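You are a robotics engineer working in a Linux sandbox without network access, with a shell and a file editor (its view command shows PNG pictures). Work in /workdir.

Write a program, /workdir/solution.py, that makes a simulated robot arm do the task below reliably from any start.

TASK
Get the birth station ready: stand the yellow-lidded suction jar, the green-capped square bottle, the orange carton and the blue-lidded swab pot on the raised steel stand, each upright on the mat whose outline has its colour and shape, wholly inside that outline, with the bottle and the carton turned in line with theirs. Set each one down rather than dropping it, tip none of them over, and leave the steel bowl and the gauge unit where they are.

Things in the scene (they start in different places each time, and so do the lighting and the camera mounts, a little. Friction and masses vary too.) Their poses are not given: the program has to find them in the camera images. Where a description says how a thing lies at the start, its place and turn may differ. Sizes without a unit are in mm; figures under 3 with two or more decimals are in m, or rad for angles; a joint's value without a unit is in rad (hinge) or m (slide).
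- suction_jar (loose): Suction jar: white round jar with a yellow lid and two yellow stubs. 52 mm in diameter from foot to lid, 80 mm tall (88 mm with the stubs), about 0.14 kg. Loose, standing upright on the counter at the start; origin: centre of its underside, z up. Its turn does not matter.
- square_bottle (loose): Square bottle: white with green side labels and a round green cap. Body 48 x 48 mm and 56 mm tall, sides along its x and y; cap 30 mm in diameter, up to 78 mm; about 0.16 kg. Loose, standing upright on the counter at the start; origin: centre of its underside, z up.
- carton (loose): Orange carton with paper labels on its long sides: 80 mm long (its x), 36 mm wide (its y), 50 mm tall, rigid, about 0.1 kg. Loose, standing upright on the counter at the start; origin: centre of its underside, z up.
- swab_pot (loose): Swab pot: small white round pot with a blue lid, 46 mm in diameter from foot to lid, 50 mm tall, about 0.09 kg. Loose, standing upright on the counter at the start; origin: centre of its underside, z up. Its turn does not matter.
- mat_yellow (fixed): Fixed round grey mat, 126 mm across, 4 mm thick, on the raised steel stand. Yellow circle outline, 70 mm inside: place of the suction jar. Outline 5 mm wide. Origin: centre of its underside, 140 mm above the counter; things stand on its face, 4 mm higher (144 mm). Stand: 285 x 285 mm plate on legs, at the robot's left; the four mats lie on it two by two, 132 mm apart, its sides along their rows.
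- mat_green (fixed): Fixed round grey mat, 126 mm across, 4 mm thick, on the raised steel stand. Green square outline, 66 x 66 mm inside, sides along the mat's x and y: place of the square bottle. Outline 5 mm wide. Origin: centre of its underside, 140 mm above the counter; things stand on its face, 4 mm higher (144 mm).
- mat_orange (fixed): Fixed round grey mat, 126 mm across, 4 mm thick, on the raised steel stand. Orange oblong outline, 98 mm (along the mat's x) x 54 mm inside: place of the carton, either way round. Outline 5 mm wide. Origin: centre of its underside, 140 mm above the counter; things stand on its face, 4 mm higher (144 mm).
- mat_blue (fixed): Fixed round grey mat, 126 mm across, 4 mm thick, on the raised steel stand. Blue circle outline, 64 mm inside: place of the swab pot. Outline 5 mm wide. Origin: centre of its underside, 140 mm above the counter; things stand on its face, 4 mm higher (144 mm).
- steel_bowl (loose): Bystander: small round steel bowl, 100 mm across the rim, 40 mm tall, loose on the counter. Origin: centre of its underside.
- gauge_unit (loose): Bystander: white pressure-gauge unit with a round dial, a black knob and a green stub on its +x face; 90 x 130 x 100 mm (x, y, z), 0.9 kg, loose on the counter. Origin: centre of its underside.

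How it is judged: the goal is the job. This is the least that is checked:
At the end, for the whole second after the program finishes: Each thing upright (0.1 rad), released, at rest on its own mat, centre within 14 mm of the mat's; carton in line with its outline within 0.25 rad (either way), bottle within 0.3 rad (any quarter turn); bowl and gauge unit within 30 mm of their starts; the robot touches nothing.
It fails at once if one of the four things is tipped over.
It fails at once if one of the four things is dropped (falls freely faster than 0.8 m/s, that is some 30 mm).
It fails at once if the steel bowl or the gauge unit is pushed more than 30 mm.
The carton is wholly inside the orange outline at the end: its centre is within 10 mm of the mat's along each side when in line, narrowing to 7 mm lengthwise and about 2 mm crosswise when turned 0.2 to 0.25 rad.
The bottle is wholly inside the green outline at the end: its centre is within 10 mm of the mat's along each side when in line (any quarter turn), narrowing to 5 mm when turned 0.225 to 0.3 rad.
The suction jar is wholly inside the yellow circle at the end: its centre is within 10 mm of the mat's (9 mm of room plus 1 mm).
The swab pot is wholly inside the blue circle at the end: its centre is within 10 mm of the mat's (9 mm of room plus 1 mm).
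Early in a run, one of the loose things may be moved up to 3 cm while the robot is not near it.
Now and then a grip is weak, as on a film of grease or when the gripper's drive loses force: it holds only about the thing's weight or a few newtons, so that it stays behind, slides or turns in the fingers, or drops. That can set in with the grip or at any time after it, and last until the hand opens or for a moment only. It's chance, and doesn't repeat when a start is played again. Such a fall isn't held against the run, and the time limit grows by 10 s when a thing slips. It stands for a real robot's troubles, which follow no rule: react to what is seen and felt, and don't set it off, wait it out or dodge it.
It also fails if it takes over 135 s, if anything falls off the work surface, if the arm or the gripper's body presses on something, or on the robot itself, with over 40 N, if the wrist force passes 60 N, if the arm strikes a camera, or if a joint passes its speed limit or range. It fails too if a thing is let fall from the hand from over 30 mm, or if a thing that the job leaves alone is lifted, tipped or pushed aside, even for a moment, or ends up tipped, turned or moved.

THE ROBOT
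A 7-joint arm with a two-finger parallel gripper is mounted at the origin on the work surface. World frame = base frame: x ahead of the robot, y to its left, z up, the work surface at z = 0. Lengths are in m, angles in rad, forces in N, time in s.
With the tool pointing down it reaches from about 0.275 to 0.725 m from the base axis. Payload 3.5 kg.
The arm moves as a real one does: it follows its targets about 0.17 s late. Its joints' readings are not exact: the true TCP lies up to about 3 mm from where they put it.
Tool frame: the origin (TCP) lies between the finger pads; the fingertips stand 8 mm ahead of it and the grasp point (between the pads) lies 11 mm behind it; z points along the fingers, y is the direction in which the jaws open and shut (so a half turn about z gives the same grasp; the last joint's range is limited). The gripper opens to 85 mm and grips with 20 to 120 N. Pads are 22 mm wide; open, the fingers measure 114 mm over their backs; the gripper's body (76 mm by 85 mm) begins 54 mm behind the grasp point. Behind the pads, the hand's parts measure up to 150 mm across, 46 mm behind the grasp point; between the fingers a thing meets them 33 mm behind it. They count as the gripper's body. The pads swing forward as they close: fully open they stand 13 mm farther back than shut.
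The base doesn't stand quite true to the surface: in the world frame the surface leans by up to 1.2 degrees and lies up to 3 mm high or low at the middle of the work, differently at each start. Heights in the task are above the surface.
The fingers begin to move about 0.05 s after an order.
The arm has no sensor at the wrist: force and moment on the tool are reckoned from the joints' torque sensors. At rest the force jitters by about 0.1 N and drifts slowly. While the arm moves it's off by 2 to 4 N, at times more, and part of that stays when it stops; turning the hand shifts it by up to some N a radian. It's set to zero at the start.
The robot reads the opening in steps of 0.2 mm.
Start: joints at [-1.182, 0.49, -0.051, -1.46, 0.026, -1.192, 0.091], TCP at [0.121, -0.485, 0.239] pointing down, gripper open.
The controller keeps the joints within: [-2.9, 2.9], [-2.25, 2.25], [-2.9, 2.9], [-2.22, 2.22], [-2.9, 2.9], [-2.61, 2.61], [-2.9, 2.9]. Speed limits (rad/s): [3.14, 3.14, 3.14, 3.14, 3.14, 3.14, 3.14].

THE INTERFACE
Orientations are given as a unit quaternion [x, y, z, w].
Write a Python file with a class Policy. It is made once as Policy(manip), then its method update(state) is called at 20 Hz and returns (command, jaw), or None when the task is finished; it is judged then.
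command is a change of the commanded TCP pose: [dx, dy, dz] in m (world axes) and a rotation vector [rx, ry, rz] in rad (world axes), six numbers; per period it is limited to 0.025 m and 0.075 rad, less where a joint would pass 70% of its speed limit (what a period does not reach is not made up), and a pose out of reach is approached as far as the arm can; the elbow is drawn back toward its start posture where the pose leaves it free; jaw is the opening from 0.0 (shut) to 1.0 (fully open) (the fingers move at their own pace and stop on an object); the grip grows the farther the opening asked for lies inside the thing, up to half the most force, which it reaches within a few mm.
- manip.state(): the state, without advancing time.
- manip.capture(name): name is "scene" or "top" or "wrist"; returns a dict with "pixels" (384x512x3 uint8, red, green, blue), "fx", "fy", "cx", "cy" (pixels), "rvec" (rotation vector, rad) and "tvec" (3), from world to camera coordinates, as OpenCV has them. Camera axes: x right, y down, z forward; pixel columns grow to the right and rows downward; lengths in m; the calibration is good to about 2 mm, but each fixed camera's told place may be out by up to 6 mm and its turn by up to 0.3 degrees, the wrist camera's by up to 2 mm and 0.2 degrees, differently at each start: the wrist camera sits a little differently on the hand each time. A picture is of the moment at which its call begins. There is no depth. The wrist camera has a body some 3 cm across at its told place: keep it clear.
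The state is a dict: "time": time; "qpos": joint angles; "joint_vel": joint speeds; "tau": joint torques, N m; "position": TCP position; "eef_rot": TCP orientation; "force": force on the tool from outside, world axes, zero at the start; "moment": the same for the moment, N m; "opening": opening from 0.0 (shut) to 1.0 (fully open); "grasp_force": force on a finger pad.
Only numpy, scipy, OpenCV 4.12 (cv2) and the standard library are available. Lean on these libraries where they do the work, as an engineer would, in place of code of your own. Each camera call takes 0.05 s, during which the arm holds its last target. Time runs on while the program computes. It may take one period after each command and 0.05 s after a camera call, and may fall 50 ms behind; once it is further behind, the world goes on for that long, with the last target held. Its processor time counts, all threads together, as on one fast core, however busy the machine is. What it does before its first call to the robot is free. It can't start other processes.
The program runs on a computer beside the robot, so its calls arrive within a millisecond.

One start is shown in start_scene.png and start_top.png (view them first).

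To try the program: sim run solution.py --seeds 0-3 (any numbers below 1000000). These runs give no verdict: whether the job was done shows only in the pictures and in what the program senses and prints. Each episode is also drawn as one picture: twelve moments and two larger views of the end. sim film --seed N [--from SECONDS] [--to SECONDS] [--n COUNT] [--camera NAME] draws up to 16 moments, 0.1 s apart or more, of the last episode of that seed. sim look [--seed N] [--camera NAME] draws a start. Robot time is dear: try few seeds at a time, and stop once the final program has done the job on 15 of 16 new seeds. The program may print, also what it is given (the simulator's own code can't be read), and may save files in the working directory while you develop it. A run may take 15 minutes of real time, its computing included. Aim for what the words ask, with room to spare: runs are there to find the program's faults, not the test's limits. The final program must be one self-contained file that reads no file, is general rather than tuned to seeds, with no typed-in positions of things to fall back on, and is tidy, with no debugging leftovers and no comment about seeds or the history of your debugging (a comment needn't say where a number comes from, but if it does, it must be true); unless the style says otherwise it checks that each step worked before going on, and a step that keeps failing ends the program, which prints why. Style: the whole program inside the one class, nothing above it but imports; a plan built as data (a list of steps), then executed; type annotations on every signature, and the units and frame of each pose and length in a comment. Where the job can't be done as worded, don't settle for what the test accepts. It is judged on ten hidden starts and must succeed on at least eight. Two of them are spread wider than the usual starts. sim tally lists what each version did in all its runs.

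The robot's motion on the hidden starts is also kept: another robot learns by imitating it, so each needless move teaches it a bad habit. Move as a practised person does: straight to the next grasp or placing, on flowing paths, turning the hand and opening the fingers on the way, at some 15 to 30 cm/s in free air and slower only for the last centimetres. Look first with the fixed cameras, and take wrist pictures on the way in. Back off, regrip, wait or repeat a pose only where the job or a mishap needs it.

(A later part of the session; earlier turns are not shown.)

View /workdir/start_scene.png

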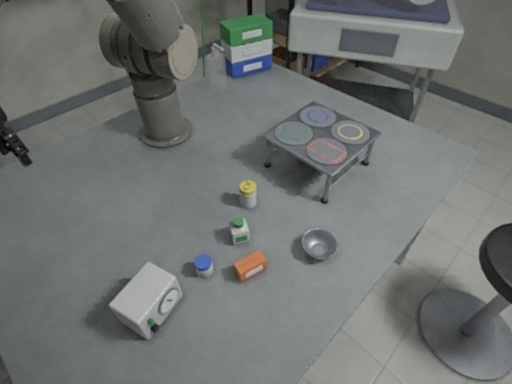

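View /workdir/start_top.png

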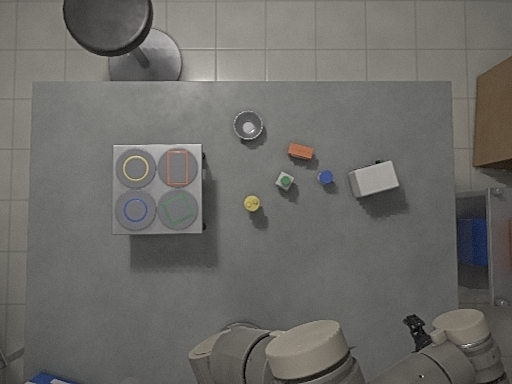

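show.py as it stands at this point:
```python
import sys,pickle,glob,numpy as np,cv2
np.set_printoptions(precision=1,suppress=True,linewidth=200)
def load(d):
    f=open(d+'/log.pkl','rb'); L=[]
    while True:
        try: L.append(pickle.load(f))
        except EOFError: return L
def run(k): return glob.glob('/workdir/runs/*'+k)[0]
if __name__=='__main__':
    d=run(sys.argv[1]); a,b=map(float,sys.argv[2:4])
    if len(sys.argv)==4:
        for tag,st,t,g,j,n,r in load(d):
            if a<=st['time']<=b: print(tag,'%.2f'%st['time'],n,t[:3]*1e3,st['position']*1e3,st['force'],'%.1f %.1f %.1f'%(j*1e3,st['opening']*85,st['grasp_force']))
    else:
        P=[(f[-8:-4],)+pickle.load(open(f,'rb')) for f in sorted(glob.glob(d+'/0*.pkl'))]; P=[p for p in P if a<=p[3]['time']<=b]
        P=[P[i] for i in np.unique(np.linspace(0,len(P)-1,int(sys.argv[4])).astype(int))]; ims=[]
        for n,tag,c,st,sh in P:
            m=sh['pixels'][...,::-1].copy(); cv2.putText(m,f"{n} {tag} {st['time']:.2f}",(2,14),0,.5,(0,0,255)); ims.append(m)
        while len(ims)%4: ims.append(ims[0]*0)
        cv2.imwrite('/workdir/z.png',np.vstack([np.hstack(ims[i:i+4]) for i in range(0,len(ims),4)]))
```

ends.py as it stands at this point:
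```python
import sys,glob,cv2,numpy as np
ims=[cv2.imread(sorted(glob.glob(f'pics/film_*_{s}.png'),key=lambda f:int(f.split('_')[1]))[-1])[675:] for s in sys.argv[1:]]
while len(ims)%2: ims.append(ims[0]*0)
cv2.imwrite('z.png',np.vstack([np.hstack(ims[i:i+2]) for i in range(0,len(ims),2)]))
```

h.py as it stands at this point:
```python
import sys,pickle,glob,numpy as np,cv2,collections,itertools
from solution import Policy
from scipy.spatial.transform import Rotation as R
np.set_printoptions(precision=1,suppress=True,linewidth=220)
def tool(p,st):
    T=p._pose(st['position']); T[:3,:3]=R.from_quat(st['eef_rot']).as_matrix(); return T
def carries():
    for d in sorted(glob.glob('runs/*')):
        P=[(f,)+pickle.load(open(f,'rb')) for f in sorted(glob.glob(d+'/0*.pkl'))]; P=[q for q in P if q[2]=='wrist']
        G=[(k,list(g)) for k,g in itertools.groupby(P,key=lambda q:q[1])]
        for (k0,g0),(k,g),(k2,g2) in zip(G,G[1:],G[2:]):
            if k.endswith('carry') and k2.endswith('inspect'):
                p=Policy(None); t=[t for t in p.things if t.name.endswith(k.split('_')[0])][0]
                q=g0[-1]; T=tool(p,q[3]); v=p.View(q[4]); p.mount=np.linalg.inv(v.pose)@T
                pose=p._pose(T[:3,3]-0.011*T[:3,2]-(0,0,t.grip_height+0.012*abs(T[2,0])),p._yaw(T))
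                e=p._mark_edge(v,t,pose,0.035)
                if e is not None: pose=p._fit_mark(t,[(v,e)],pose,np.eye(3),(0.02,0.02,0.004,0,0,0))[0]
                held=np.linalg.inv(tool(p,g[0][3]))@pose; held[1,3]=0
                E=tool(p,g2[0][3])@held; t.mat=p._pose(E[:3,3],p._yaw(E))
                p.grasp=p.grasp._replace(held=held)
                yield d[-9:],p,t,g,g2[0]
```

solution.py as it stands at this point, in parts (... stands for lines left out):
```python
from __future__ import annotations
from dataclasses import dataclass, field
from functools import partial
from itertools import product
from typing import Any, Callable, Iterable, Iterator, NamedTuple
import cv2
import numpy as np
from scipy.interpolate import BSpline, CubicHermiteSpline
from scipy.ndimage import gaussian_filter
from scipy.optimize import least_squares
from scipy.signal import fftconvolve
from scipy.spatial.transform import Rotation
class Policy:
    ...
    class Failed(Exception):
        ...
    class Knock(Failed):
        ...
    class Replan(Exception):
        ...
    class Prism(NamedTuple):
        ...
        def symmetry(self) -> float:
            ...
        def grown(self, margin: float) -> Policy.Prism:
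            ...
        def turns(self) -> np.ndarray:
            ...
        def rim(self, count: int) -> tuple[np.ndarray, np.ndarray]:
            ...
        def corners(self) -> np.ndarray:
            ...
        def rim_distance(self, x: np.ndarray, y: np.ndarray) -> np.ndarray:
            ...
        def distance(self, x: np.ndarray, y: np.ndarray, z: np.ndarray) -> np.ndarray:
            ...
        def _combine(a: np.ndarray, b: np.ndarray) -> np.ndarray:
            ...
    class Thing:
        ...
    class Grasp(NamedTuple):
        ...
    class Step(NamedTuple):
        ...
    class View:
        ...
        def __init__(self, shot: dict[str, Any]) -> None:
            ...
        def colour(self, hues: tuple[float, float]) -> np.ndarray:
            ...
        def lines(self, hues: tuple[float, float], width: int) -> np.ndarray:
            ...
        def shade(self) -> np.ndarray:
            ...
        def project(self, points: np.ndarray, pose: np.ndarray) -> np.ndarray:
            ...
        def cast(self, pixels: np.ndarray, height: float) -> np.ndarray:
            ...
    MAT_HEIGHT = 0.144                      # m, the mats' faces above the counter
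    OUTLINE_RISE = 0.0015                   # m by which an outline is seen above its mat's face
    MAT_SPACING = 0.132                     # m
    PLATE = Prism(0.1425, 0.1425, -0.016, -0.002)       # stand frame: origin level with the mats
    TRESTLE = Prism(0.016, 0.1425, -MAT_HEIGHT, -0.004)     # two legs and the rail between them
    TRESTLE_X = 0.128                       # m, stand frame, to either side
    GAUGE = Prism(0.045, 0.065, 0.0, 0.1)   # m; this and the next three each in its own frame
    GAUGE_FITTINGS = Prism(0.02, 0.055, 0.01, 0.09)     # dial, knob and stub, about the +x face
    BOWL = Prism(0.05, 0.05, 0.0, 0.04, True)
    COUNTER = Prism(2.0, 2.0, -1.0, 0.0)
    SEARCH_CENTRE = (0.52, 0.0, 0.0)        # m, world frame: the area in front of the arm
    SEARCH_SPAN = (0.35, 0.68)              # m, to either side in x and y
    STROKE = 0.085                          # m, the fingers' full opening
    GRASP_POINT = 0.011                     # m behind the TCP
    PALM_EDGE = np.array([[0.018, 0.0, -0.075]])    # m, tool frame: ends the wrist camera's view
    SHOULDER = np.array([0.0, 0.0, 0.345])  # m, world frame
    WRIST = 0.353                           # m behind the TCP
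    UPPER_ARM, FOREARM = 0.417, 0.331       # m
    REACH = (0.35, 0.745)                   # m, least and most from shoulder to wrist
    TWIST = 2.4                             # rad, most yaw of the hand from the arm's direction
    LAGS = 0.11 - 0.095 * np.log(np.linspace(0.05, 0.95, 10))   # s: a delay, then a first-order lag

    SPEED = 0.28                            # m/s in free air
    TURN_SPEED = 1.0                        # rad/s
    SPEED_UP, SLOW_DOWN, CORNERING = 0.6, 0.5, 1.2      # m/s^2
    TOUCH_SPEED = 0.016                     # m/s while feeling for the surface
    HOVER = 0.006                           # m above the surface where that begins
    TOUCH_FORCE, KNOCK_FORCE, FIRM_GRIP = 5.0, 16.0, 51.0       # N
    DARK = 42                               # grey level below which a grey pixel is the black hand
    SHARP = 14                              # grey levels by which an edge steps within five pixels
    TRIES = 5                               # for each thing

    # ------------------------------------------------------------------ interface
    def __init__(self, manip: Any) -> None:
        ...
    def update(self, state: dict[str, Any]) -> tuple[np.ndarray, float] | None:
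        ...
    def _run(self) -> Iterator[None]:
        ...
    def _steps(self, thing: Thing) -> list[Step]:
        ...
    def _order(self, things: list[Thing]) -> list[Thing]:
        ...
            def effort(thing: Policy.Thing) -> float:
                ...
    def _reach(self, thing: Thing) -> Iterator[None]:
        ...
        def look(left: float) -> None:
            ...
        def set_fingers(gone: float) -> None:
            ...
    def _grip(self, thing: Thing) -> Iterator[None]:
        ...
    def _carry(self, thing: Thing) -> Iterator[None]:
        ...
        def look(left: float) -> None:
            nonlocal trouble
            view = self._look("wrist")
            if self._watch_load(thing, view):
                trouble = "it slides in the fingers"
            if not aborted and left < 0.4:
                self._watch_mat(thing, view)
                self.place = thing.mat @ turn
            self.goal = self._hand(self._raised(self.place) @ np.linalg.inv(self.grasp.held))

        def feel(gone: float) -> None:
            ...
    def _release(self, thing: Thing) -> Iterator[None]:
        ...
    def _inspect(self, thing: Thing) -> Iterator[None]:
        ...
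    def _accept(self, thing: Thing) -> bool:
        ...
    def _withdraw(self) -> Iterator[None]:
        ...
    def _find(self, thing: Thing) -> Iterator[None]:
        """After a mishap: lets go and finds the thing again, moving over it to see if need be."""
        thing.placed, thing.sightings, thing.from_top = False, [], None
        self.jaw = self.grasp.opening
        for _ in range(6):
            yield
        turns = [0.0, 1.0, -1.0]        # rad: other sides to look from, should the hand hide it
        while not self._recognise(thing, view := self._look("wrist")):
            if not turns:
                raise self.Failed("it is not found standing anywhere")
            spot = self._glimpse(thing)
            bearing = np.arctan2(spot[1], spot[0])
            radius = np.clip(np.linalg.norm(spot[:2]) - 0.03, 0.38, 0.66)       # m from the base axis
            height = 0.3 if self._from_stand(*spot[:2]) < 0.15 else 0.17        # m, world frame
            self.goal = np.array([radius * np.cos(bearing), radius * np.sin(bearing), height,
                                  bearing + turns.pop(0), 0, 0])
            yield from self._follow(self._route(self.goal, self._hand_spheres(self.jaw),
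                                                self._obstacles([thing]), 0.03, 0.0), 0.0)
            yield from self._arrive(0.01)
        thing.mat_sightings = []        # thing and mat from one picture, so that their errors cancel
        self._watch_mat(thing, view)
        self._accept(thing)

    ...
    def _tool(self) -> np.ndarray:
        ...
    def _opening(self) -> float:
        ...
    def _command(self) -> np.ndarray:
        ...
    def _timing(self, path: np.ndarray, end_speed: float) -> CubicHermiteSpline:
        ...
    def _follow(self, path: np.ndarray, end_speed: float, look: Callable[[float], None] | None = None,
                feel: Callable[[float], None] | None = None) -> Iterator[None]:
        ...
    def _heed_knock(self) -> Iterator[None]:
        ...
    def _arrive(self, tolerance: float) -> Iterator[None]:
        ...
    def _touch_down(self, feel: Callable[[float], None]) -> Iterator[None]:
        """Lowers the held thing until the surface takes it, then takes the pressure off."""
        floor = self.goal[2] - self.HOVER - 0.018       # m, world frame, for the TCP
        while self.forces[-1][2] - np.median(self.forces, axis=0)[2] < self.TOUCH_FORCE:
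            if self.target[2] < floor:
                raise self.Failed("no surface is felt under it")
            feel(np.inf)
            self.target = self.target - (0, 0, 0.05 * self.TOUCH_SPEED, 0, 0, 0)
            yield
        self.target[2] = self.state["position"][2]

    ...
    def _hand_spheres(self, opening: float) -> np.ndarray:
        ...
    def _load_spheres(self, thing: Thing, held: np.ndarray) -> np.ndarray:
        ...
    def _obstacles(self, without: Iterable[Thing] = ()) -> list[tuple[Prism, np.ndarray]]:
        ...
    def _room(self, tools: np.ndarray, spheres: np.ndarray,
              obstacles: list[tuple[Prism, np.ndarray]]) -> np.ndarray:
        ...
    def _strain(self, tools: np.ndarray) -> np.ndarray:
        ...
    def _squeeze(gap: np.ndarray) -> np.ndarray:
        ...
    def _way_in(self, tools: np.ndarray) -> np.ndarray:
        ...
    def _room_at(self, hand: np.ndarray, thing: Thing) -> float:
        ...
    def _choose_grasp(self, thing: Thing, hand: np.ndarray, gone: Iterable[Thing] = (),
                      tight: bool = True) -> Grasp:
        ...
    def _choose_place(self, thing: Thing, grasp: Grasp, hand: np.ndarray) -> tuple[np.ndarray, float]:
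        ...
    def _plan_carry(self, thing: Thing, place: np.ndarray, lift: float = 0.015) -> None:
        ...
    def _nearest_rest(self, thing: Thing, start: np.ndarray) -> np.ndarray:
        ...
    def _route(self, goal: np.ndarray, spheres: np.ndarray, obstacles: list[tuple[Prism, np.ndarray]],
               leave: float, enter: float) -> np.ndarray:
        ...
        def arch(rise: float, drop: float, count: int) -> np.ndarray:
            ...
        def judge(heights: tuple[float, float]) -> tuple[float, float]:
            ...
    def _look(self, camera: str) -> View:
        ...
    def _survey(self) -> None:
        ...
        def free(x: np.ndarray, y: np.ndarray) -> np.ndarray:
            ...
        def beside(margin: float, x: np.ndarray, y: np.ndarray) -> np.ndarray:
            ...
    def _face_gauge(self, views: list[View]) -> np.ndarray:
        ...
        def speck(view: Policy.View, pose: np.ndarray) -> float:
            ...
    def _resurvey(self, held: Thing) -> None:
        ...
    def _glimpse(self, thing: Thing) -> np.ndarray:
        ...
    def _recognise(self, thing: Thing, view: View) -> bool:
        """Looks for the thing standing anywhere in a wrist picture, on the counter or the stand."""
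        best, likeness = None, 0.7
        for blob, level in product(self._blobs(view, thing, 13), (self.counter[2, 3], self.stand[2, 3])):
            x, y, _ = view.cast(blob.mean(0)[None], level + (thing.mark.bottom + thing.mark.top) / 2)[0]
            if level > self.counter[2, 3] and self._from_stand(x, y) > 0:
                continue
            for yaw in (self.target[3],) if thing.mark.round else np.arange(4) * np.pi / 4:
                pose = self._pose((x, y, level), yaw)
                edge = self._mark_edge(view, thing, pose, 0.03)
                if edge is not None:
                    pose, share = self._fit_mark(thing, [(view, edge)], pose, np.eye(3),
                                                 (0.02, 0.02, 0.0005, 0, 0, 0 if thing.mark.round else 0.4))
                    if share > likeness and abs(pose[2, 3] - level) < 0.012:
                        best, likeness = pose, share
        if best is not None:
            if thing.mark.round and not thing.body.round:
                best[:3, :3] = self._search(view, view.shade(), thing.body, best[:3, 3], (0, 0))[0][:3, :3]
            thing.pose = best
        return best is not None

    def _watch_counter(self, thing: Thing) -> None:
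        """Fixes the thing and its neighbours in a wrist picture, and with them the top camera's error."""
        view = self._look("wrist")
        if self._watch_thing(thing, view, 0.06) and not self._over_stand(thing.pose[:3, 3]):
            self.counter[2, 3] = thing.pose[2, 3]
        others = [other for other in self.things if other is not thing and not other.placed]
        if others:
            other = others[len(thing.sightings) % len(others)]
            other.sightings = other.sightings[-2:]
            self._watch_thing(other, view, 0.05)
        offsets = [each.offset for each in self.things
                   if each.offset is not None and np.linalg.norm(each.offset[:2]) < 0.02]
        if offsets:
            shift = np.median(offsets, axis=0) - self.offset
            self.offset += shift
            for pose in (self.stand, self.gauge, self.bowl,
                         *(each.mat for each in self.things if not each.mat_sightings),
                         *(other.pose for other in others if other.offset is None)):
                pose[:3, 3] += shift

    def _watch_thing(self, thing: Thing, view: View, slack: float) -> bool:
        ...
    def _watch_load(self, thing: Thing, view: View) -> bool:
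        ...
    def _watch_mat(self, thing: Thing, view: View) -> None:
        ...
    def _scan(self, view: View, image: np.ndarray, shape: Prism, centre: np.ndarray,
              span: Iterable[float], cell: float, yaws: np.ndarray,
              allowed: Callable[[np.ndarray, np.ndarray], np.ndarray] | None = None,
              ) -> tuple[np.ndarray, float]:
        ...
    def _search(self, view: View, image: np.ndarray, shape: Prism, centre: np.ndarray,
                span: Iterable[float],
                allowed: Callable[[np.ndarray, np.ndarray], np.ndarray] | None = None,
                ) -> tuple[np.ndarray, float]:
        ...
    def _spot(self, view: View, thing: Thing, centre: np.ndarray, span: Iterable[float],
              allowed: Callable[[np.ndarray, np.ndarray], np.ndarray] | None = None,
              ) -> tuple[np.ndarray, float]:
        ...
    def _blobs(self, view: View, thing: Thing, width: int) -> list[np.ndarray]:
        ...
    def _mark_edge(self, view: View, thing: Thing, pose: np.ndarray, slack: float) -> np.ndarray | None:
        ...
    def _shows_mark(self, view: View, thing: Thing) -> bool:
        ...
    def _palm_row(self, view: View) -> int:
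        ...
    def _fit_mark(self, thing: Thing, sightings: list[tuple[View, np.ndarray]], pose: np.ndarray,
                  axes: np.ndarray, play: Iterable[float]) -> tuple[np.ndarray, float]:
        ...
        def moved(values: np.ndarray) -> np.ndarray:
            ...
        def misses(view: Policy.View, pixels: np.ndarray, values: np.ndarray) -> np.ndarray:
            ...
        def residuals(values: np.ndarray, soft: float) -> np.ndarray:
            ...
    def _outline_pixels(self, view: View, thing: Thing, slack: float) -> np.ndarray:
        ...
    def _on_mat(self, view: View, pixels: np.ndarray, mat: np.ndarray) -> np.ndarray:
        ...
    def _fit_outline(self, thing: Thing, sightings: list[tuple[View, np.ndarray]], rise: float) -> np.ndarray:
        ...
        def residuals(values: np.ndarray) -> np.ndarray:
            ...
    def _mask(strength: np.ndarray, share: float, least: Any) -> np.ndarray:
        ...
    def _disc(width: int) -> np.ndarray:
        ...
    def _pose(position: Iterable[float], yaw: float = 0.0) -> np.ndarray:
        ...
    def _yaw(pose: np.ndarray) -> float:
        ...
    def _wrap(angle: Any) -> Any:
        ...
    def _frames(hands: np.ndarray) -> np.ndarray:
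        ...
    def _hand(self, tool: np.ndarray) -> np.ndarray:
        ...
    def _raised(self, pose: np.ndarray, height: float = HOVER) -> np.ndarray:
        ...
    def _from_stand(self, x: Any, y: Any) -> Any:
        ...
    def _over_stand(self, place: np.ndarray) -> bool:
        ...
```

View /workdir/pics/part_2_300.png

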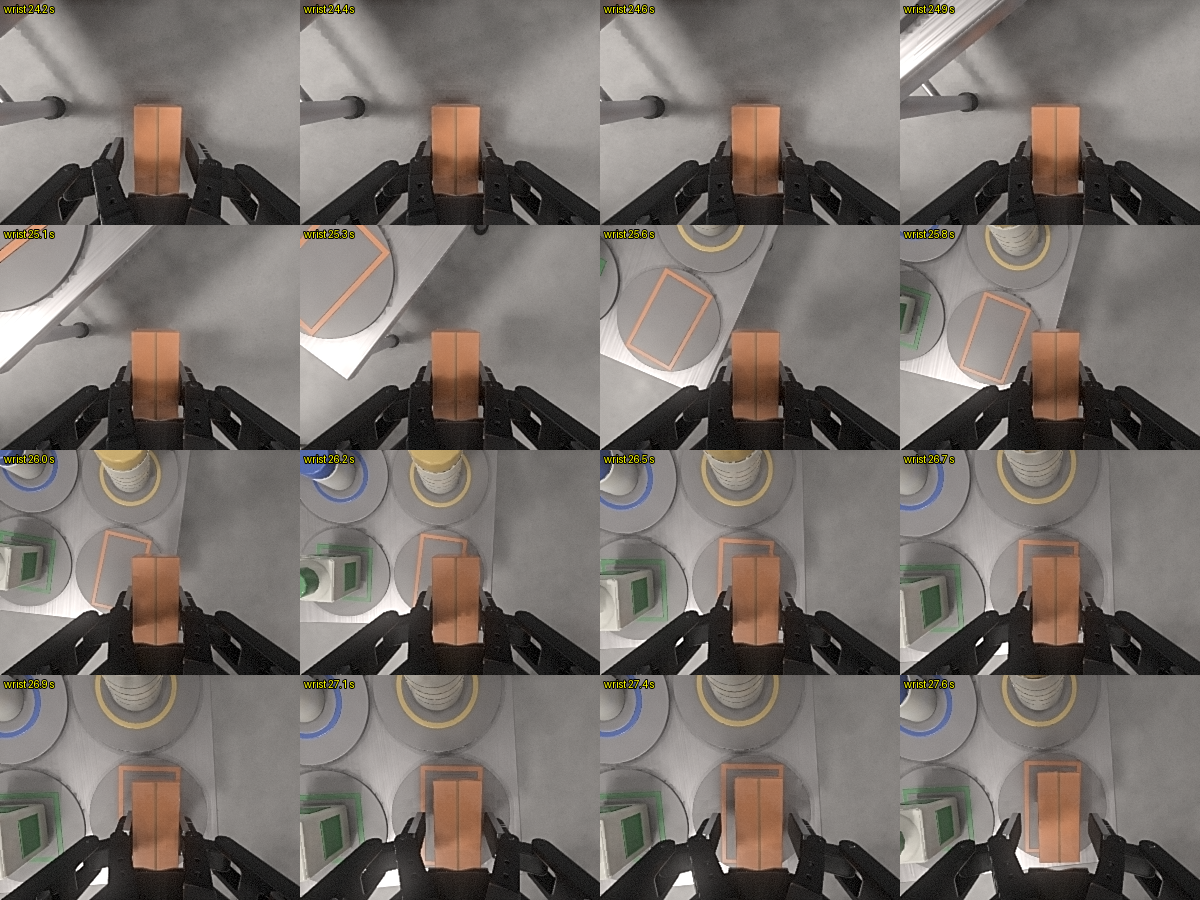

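```bash
cd /workdir && python3 - <<'E'
from show import *
A=[];H=[]
for d in sorted(glob.glob('runs/*')):
    L=load(d)
    for i,l in enumerate(L):
        if l[0].endswith('release') and L[i-1][0].endswith('carry'):
            e=[1e3*np.linalg.norm((m[1]['position']-l[3][:3])[:2]) for m in L[i-6:i+1]]
            A.append(e); H.append(1e3*(l[1]['position'][2]-l[3][2])+6)
A=np.array(A); H=np.array(H)
print(len(A)); print(np.percentile(A,[50,75,90,97,100],axis=0)); print('dz',np.percentile(H,[0,5,25,50,75,95,100]))
E
python3 - <<'E'
exec(open('/workdir/ed.py').read())
between('''        """Lowers the held thing until the surface takes it''','''        self.target[2] = self.state["position"][2]''','''        """Lowers the held thing, once it is over the goal, until the surface takes it."""
        floor = self.goal[2] - self.HOVER - 0.018       # m, world frame, for the TCP
        patience = self.state["time"] + 1.0
        while self.forces[-1][2] - np.median(self.forces, axis=0)[2] < self.TOUCH_FORCE:
            if self.target[2] < floor:
                raise self.Failed("no surface is felt under it")
            feel(np.inf)
            aside = np.linalg.norm((self.state["position"] - self.goal[:3])[:2])      # m
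            if aside < 0.0025 or self.state["time"] > patience:
                self.target = self.target - (0, 0, 0.05 * self.TOUCH_SPEED, 0, 0, 0)
            yield
''')
rep('''        self.target[2] = self.state["position"][2]
''','''        self.target[2] = self.state["position"][2]      # takes the pressure off
''')
rep("HOVER = 0.006 ","HOVER = 0.008 ")
save()
E
```

```text
92
[[ 0.7  0.6  0.6  0.6  0.6  0.6  0.6]
 [ 0.9  0.9  0.9  0.8  0.8  0.8  0.8]
 [ 1.5  1.4  1.4  1.1  1.   1.   1. ]
 [ 3.5  3.2  2.   2.1  2.1  2.2  2.1]
 [11.1  6.6  5.9  5.3  4.8  4.3  3.6]]
dz [-6.6 -4.5 -2.3 -1.4 -0.3  2.1  5.8]
```

```bash
cd /workdir && md5sum solution.py && sim run solution.py --seeds 304-307 2>&1 | grep -v drawn; python3 ends.py 304 305 306 307
```

View /workdir/z.png

```text
ae52e7f0726f6d96a031b6843de01839  solution.py
seed 304: ran (30.47 s, 0.57 s of it while the program computed)
  peaks (forces smoothed over 0.04 s; joint_speed as a share of its limit): {'wrist_N': 15.86, 'joint_speed': 0.47}
  printed:
    7.7 s, suction jar: on its mat, 7.4 mm to spare
    14.3 s, square bottle: on its mat, 6.6 mm to spare
    21.6 s, swab pot: on its mat, 6.7 mm to spare
    28.3 s, carton: on its mat, 8.5 mm to spare
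    All four things stand on their mats.
seed 305: ran (31.38 s, 0.58 s of it while the program computed)
  peaks (forces smoothed over 0.04 s; joint_speed as a share of its limit): {'wrist_N': 14.51, 'joint_speed': 0.48}
  printed:
    7.6 s, swab pot: on its mat, 5.3 mm to spare
    14.1 s, suction jar: on its mat, 7.4 mm to spare
    21.8 s, square bottle: on its mat, 8.1 mm to spare
    29.2 s, carton: on its mat, 5.3 mm to spare
    All four things stand on their mats.
seed 306: ran (29.07 s, 0.57 s of it while the program computed)
  peaks (forces smoothed over 0.04 s; joint_speed as a share of its limit): {'wrist_N': 19.88, 'joint_speed': 0.24}
  printed:
    7.3 s, square bottle: on its mat, 6.1 mm to spare
    14.5 s, suction jar: on its mat, 7.4 mm to spare
    20.6 s, swab pot: on its mat, 6.4 mm to spare
    26.9 s, carton: on its mat, 7.1 mm to spare
    All four things stand on their mats.
seed 307: ran (39.63 s, 1.08 s of it while the program computed)
  peaks (forces smoothed over 0.04 s; joint_speed as a share of its limit): {'wrist_N': 12.51, 'joint_speed': 0.39}
  printed:
    4.0 s, swab pot: the grip went weak before it was lifted
    8.9 s, swab pot: on its mat, 7.9 mm to spare
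    13.0 s, suction jar: the grip went weak before it was lifted
    17.6 s, suction jar: on its mat, 7.9 mm to spare
    21.8 s, square bottle: the grip went weak before it was lifted
    28.7 s, square bottle: on its mat, 7.8 mm to spare
    37.5 s, carton: on its mat, 7.5 mm to spare
    All four things stand on their mats.
4 run
```

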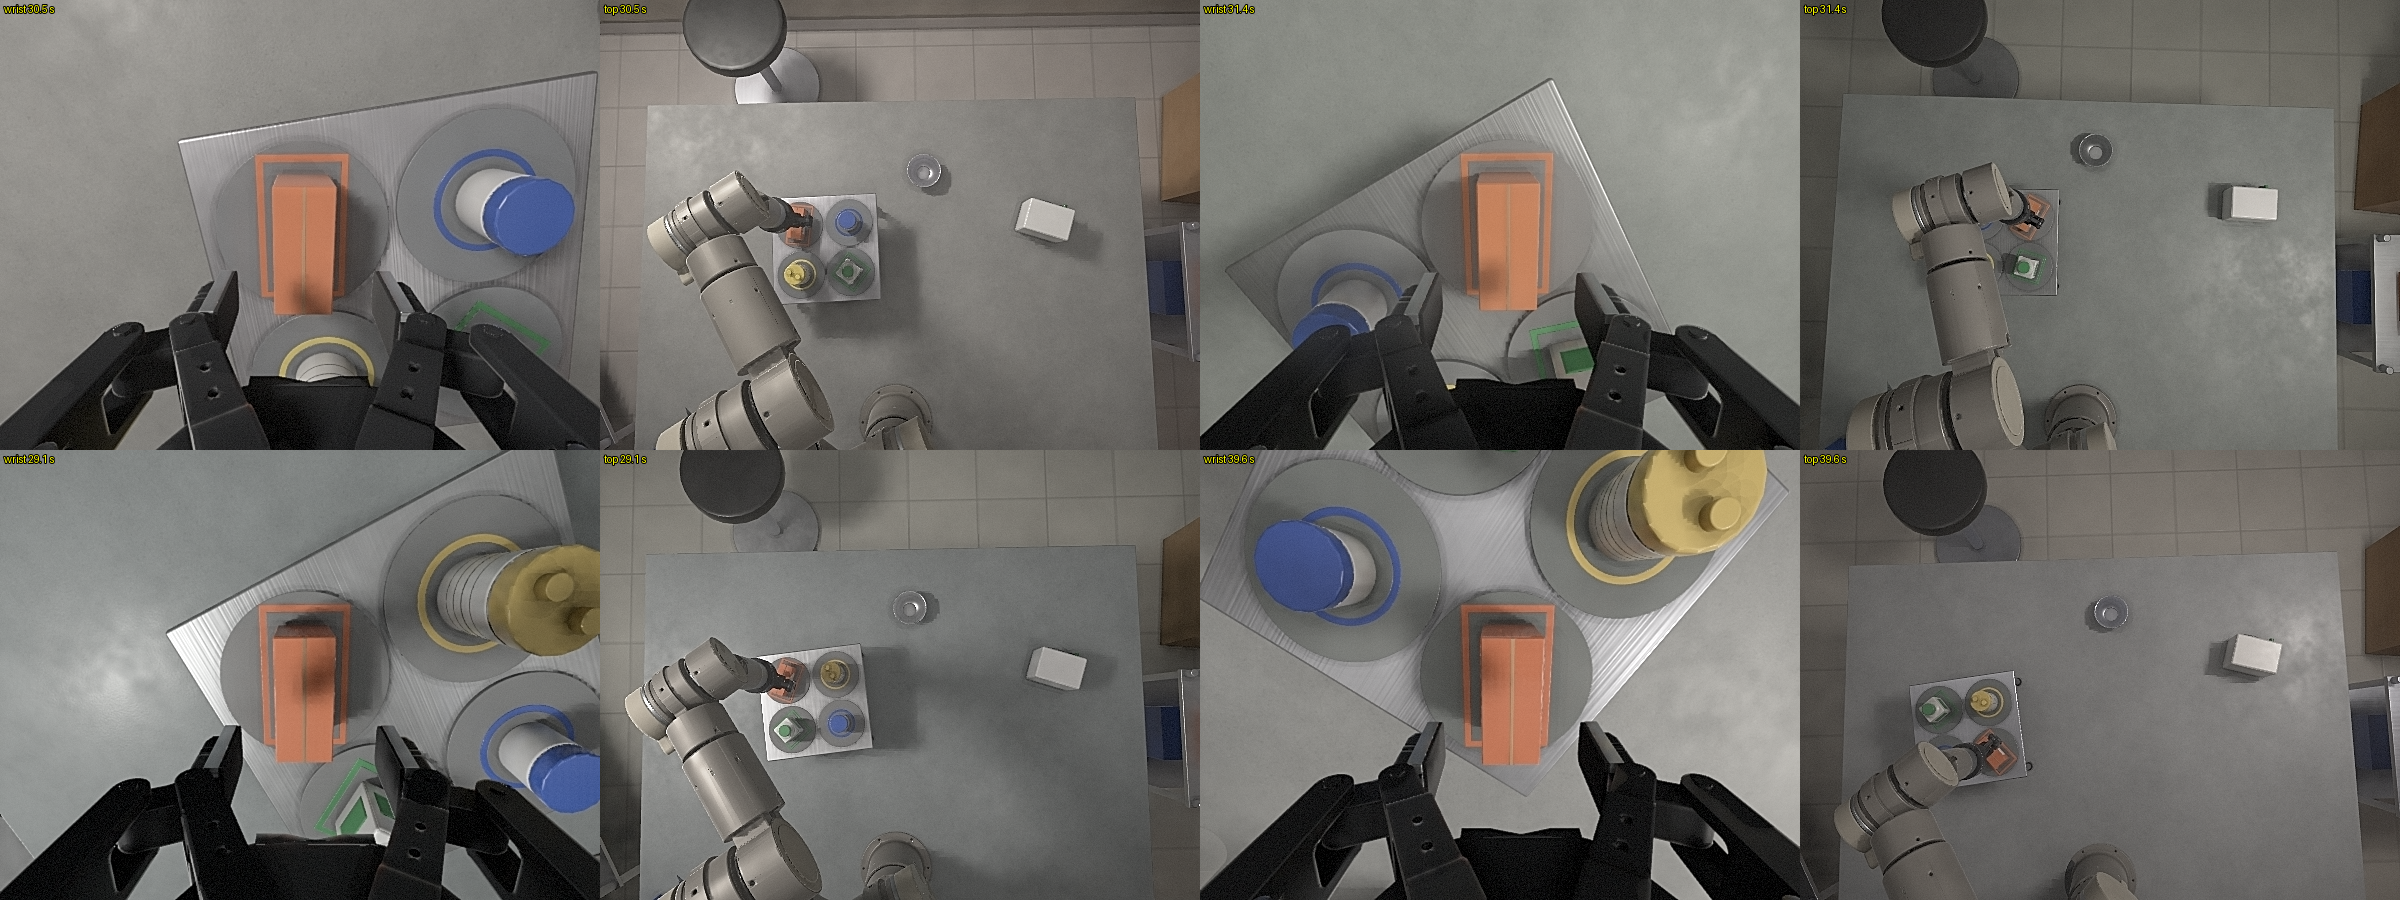

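```bash
cd /workdir && sim run solution.py --seeds 308-311 2>&1 | grep -v drawn; python3 ends.py 308 309 310 311
```

View /workdir/z.png

```text
seed 308: ran (30.88 s, 0.93 s of it while the program computed)
  peaks (forces smoothed over 0.04 s; joint_speed as a share of its limit): {'wrist_N': 16.28, 'joint_speed': 0.44}
  printed:
    7.8 s, carton: on its mat, 7.1 mm to spare
    15.5 s, suction jar: on its mat, 7.5 mm to spare
    22.2 s, swab pot: on its mat, 6.7 mm to spare
    28.7 s, square bottle: on its mat, 7.0 mm to spare
    All four things stand on their mats.
seed 309: ran (39.38 s, 0.98 s of it while the program computed)
  peaks (forces smoothed over 0.04 s; joint_speed as a share of its limit): {'wrist_N': 13.92, 'joint_speed': 0.41}
  printed:
    7.5 s, swab pot: on its mat, 5.8 mm to spare
    10.7 s, square bottle: the grip went weak before it was lifted
    15.4 s, square bottle: on its mat, 8.1 mm to spare
    22.2 s, suction jar: on its mat, 4.5 mm to spare
    29.2 s, carton: the grip went weak, so it was put down
    37.2 s, carton: on its mat, 7.4 mm to spare
    All four things stand on their mats.
seed 310: ran (30.77 s, 1.48 s of it while the program computed)
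  peaks (forces smoothed over 0.04 s; joint_speed as a share of its limit): {'wrist_N': 14.62, 'joint_speed': 0.27}
  printed:
    8.0 s, square bottle: on its mat, 5.6 mm to spare
    14.4 s, swab pot: on its mat, 7.1 mm to spare
    22.2 s, suction jar: on its mat, 7.2 mm to spare
    28.6 s, carton: on its mat, 8.0 mm to spare
    All four things stand on their mats.
seed 311: ran (34.83 s, 1.03 s of it while the program computed)
  peaks (forces smoothed over 0.04 s; joint_speed as a share of its limit): {'wrist_N': 13.33, 'joint_speed': 0.28}
  printed:
    8.3 s, swab pot: on its mat, 6.8 mm to spare
    15.2 s, square bottle: on its mat, 5.8 mm to spare
    19.4 s, suction jar: the grip went weak before it was lifted
    24.5 s, suction jar: on its mat, 8.6 mm to spare
    32.7 s, carton: on its mat, 7.9 mm to spare
    All four things stand on their mats.
4 run
```

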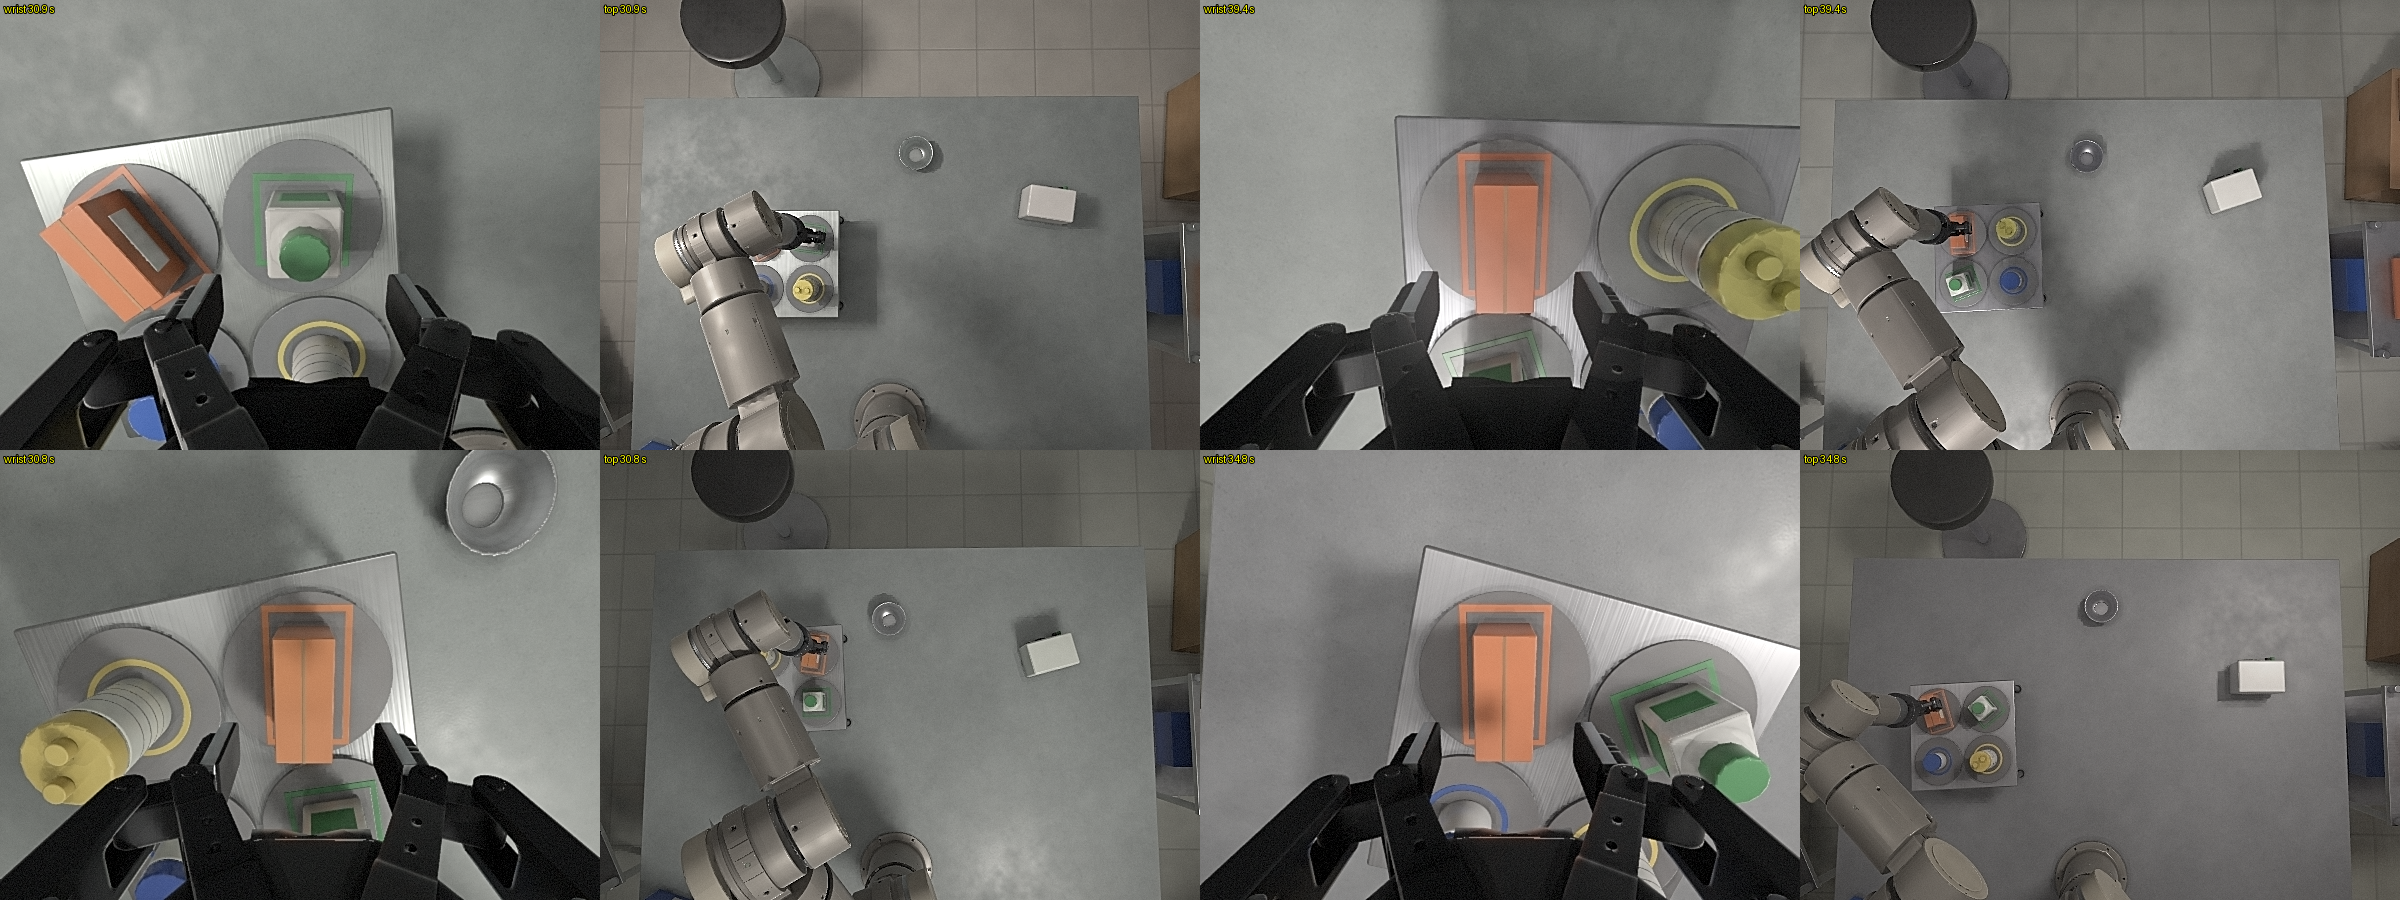

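```bash
cd /workdir && sim film --seed 309 --from 25.5 --to 34 --n 16 --camera wrist; cp $(ls -t pics/part_*_309.png | head -1) z.png
```

View /workdir/z.png

```text
picture: /workdir/pics/part_3_309.png
```

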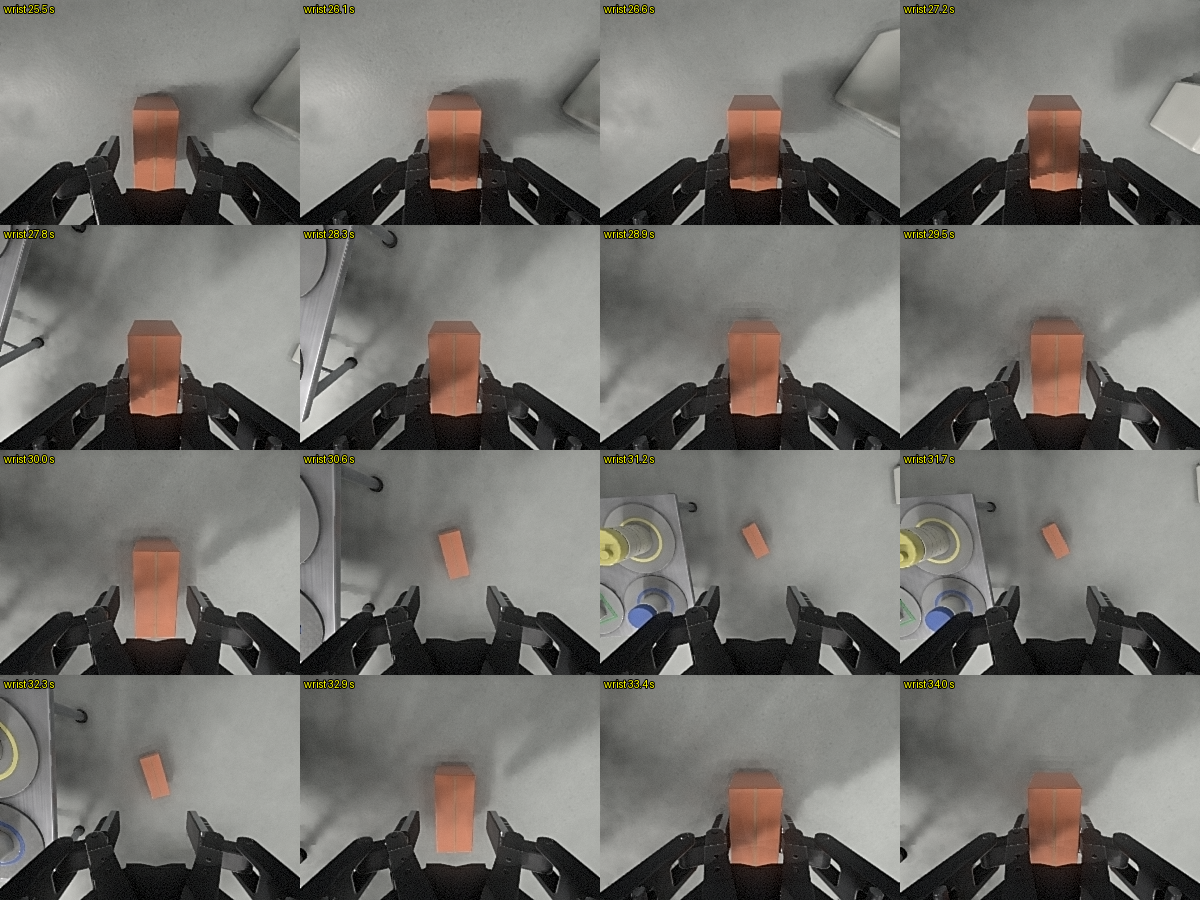

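```bash
cd /workdir && cat > t18.py <<'E'
from h import *
res=collections.defaultdict(list)
for f in sorted(glob.glob('runs/*/0*.pkl')):
    tag,c,st,sh=pickle.load(open(f,'rb'))
    if c!='wrist' or not tag.endswith('_grip') or st['position'][2]>.1: continue
    p=Policy(None); t=[t for t in p.things if t.name.endswith(tag.split('_')[0])][0]
    v=p.View(sh); T=tool(p,st); p.mount=np.linalg.inv(v.pose)@T; p.target=p._hand(T); p.stand=p._pose((.5,.9,.144)); t.mat=p.stand.copy()
    t.pose=p._pose(T[:3,3]-0.011*T[:3,2]-(0,0,t.grip_height+0.012*abs(T[2,0])),p._yaw(T)); z=t.pose[2,3]
    a=p._watch_thing(t,v,0.02); r=[]
    for dz in(0,.004,-.004):
        p.counter[2,3]=z+dz; r.append(p._recognise(t,v))
    res[t.name].append([a]+r)
for k in res: print(k,len(res[k]),np.sum(res[k],0))
E
OMP_NUM_THREADS=1 python3 t18.py
```

```text
swab pot 24 [23 23 18 21]
suction jar 25 [25 25  3 25]
square bottle 23 [23 21 18 21]
carton 23 [23 19  8 19]
```

```bash
cd /workdir && python3 - <<'E'
exec(open('/workdir/ed.py').read())
rep('''        turns = [0.0, 1.0, -1.0]        # rad: other sides to look from, should the hand hide it
        while not self._recognise(thing, view := self._look("wrist")):
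''','''        view = self._look("wrist")
        still_there = thing.pose[2, 2] > 0.999 and self._watch_thing(thing, view, 0.02)
        turns = [0.0, 1.0, -1.0]        # rad: other sides to look from, should the hand hide it
        while not (still_there or self._recognise(thing, view)):
''')
rep('''            yield from self._arrive(0.01)
        thing.mat_sightings''','''            yield from self._arrive(0.01)
            view = self._look("wrist")
        thing.mat_sightings''')
rep("(0.02, 0.02, 0.0005, 0, 0,","(0.02, 0.02, 0.002, 0, 0,")
save()
E
OMP_NUM_THREADS=1 python3 t18.py; sed -n '/def _find/,/# ---.*moving/p' solution.py; sed -n '/def _carry/,/def _release/p' solution.py
```

```text
swab pot 24 [23 23 22 23]
suction jar 25 [25 25 25 25]
square bottle 23 [23 23 23 22]
carton 23 [23 23 19 23]
    def _find(self, thing: Thing) -> Iterator[None]:
        """After a mishap: lets go and finds the thing again, moving over it to see if need be."""
        thing.placed, thing.sightings, thing.from_top = False, [], None
        self.jaw = self.grasp.opening
        for _ in range(6):
            yield
        view = self._look("wrist")
        still_there = thing.pose[2, 2] > 0.999 and self._watch_thing(thing, view, 0.02)
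        turns = [0.0, 1.0, -1.0]        # rad: other sides to look from, should the hand hide it
        while not (still_there or self._recognise(thing, view)):
            if not turns:
                raise self.Failed("it is not found standing anywhere")
            spot = self._glimpse(thing)
            bearing = np.arctan2(spot[1], spot[0])
            radius = np.clip(np.linalg.norm(spot[:2]) - 0.03, 0.38, 0.66)       # m from the base axis
            height = 0.3 if self._from_stand(*spot[:2]) < 0.15 else 0.17        # m, world frame
            self.goal = np.array([radius * np.cos(bearing), radius * np.sin(bearing), height,
                                  bearing + turns.pop(0), 0, 0])
            yield from self._follow(self._route(self.goal, self._hand_spheres(self.jaw),
                                                self._obstacles([thing]), 0.03, 0.0), 0.0)
            yield from self._arrive(0.01)
            view = self._look("wrist")
        thing.mat_sightings = []        # thing and mat from one picture, so that their errors cancel
        self._watch_mat(thing, view)
        self._accept(thing)

    # ------------------------------------------------------------------ moving
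    def _carry(self, thing: Thing) -> Iterator[None]:
        """Carries the thing to its mat and lowers it until it stands.

        After a knock it is set down on the counter; so too, at once, if the hold fails before it
        is above the stand.
        """
        def look(left: float) -> None:
            nonlocal trouble
            view = self._look("wrist")
            if self._watch_load(thing, view):
                trouble = "it slides in the fingers"
            if not aborted and left < 0.4:
                self._watch_mat(thing, view)
                self.place = thing.mat @ turn
            self.goal = self._hand(self._raised(self.place) @ np.linalg.inv(self.grasp.held))

        def feel(gone: float) -> None:
            nonlocal trouble
            if self._opening() < self.grasp.width - 0.007:
                raise self.Failed("it slipped out of the fingers")
            if self.state["grasp_force"] < self.FIRM_GRIP:
                trouble = "the grip went weak"
            if trouble and gone < 0.04 and self.state["position"][2] < gripped[2] + 0.003:
                self.target, thing.pose = gripped, start
                raise self.Failed(f"{trouble} before it was lifted")
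            if trouble and not aborted and not self._over_stand(self.target):
                raise self.Replan(trouble)

        trouble, aborted, self.load_seen = "", False, None
        gripped = np.r_[self.state["position"], self.target[3:]]        # hand
        start, turn = thing.pose.copy(), np.linalg.inv(thing.mat) @ self.place
        try:
            yield from self._follow(self.path, self.TOUCH_SPEED, look, feel)
        except (self.Replan, self.Knock) as reason:
            trouble, aborted = str(reason), True
            self._plan_carry(thing, self._nearest_rest(thing, start), 0.0)
            yield from self._follow(self.path, self.TOUCH_SPEED, look, lambda gone: feel(np.inf))
        yield from self._touch_down(feel)
        thing.pose = self.place.copy()
        thing.pose[2, 3] = (self._tool() @ self.grasp.held)[2, 3]
        if aborted:
            raise self.Failed(f"{trouble}, so it was put down")

    def _release(self, thing: Thing) -> Iterator[None]:
```

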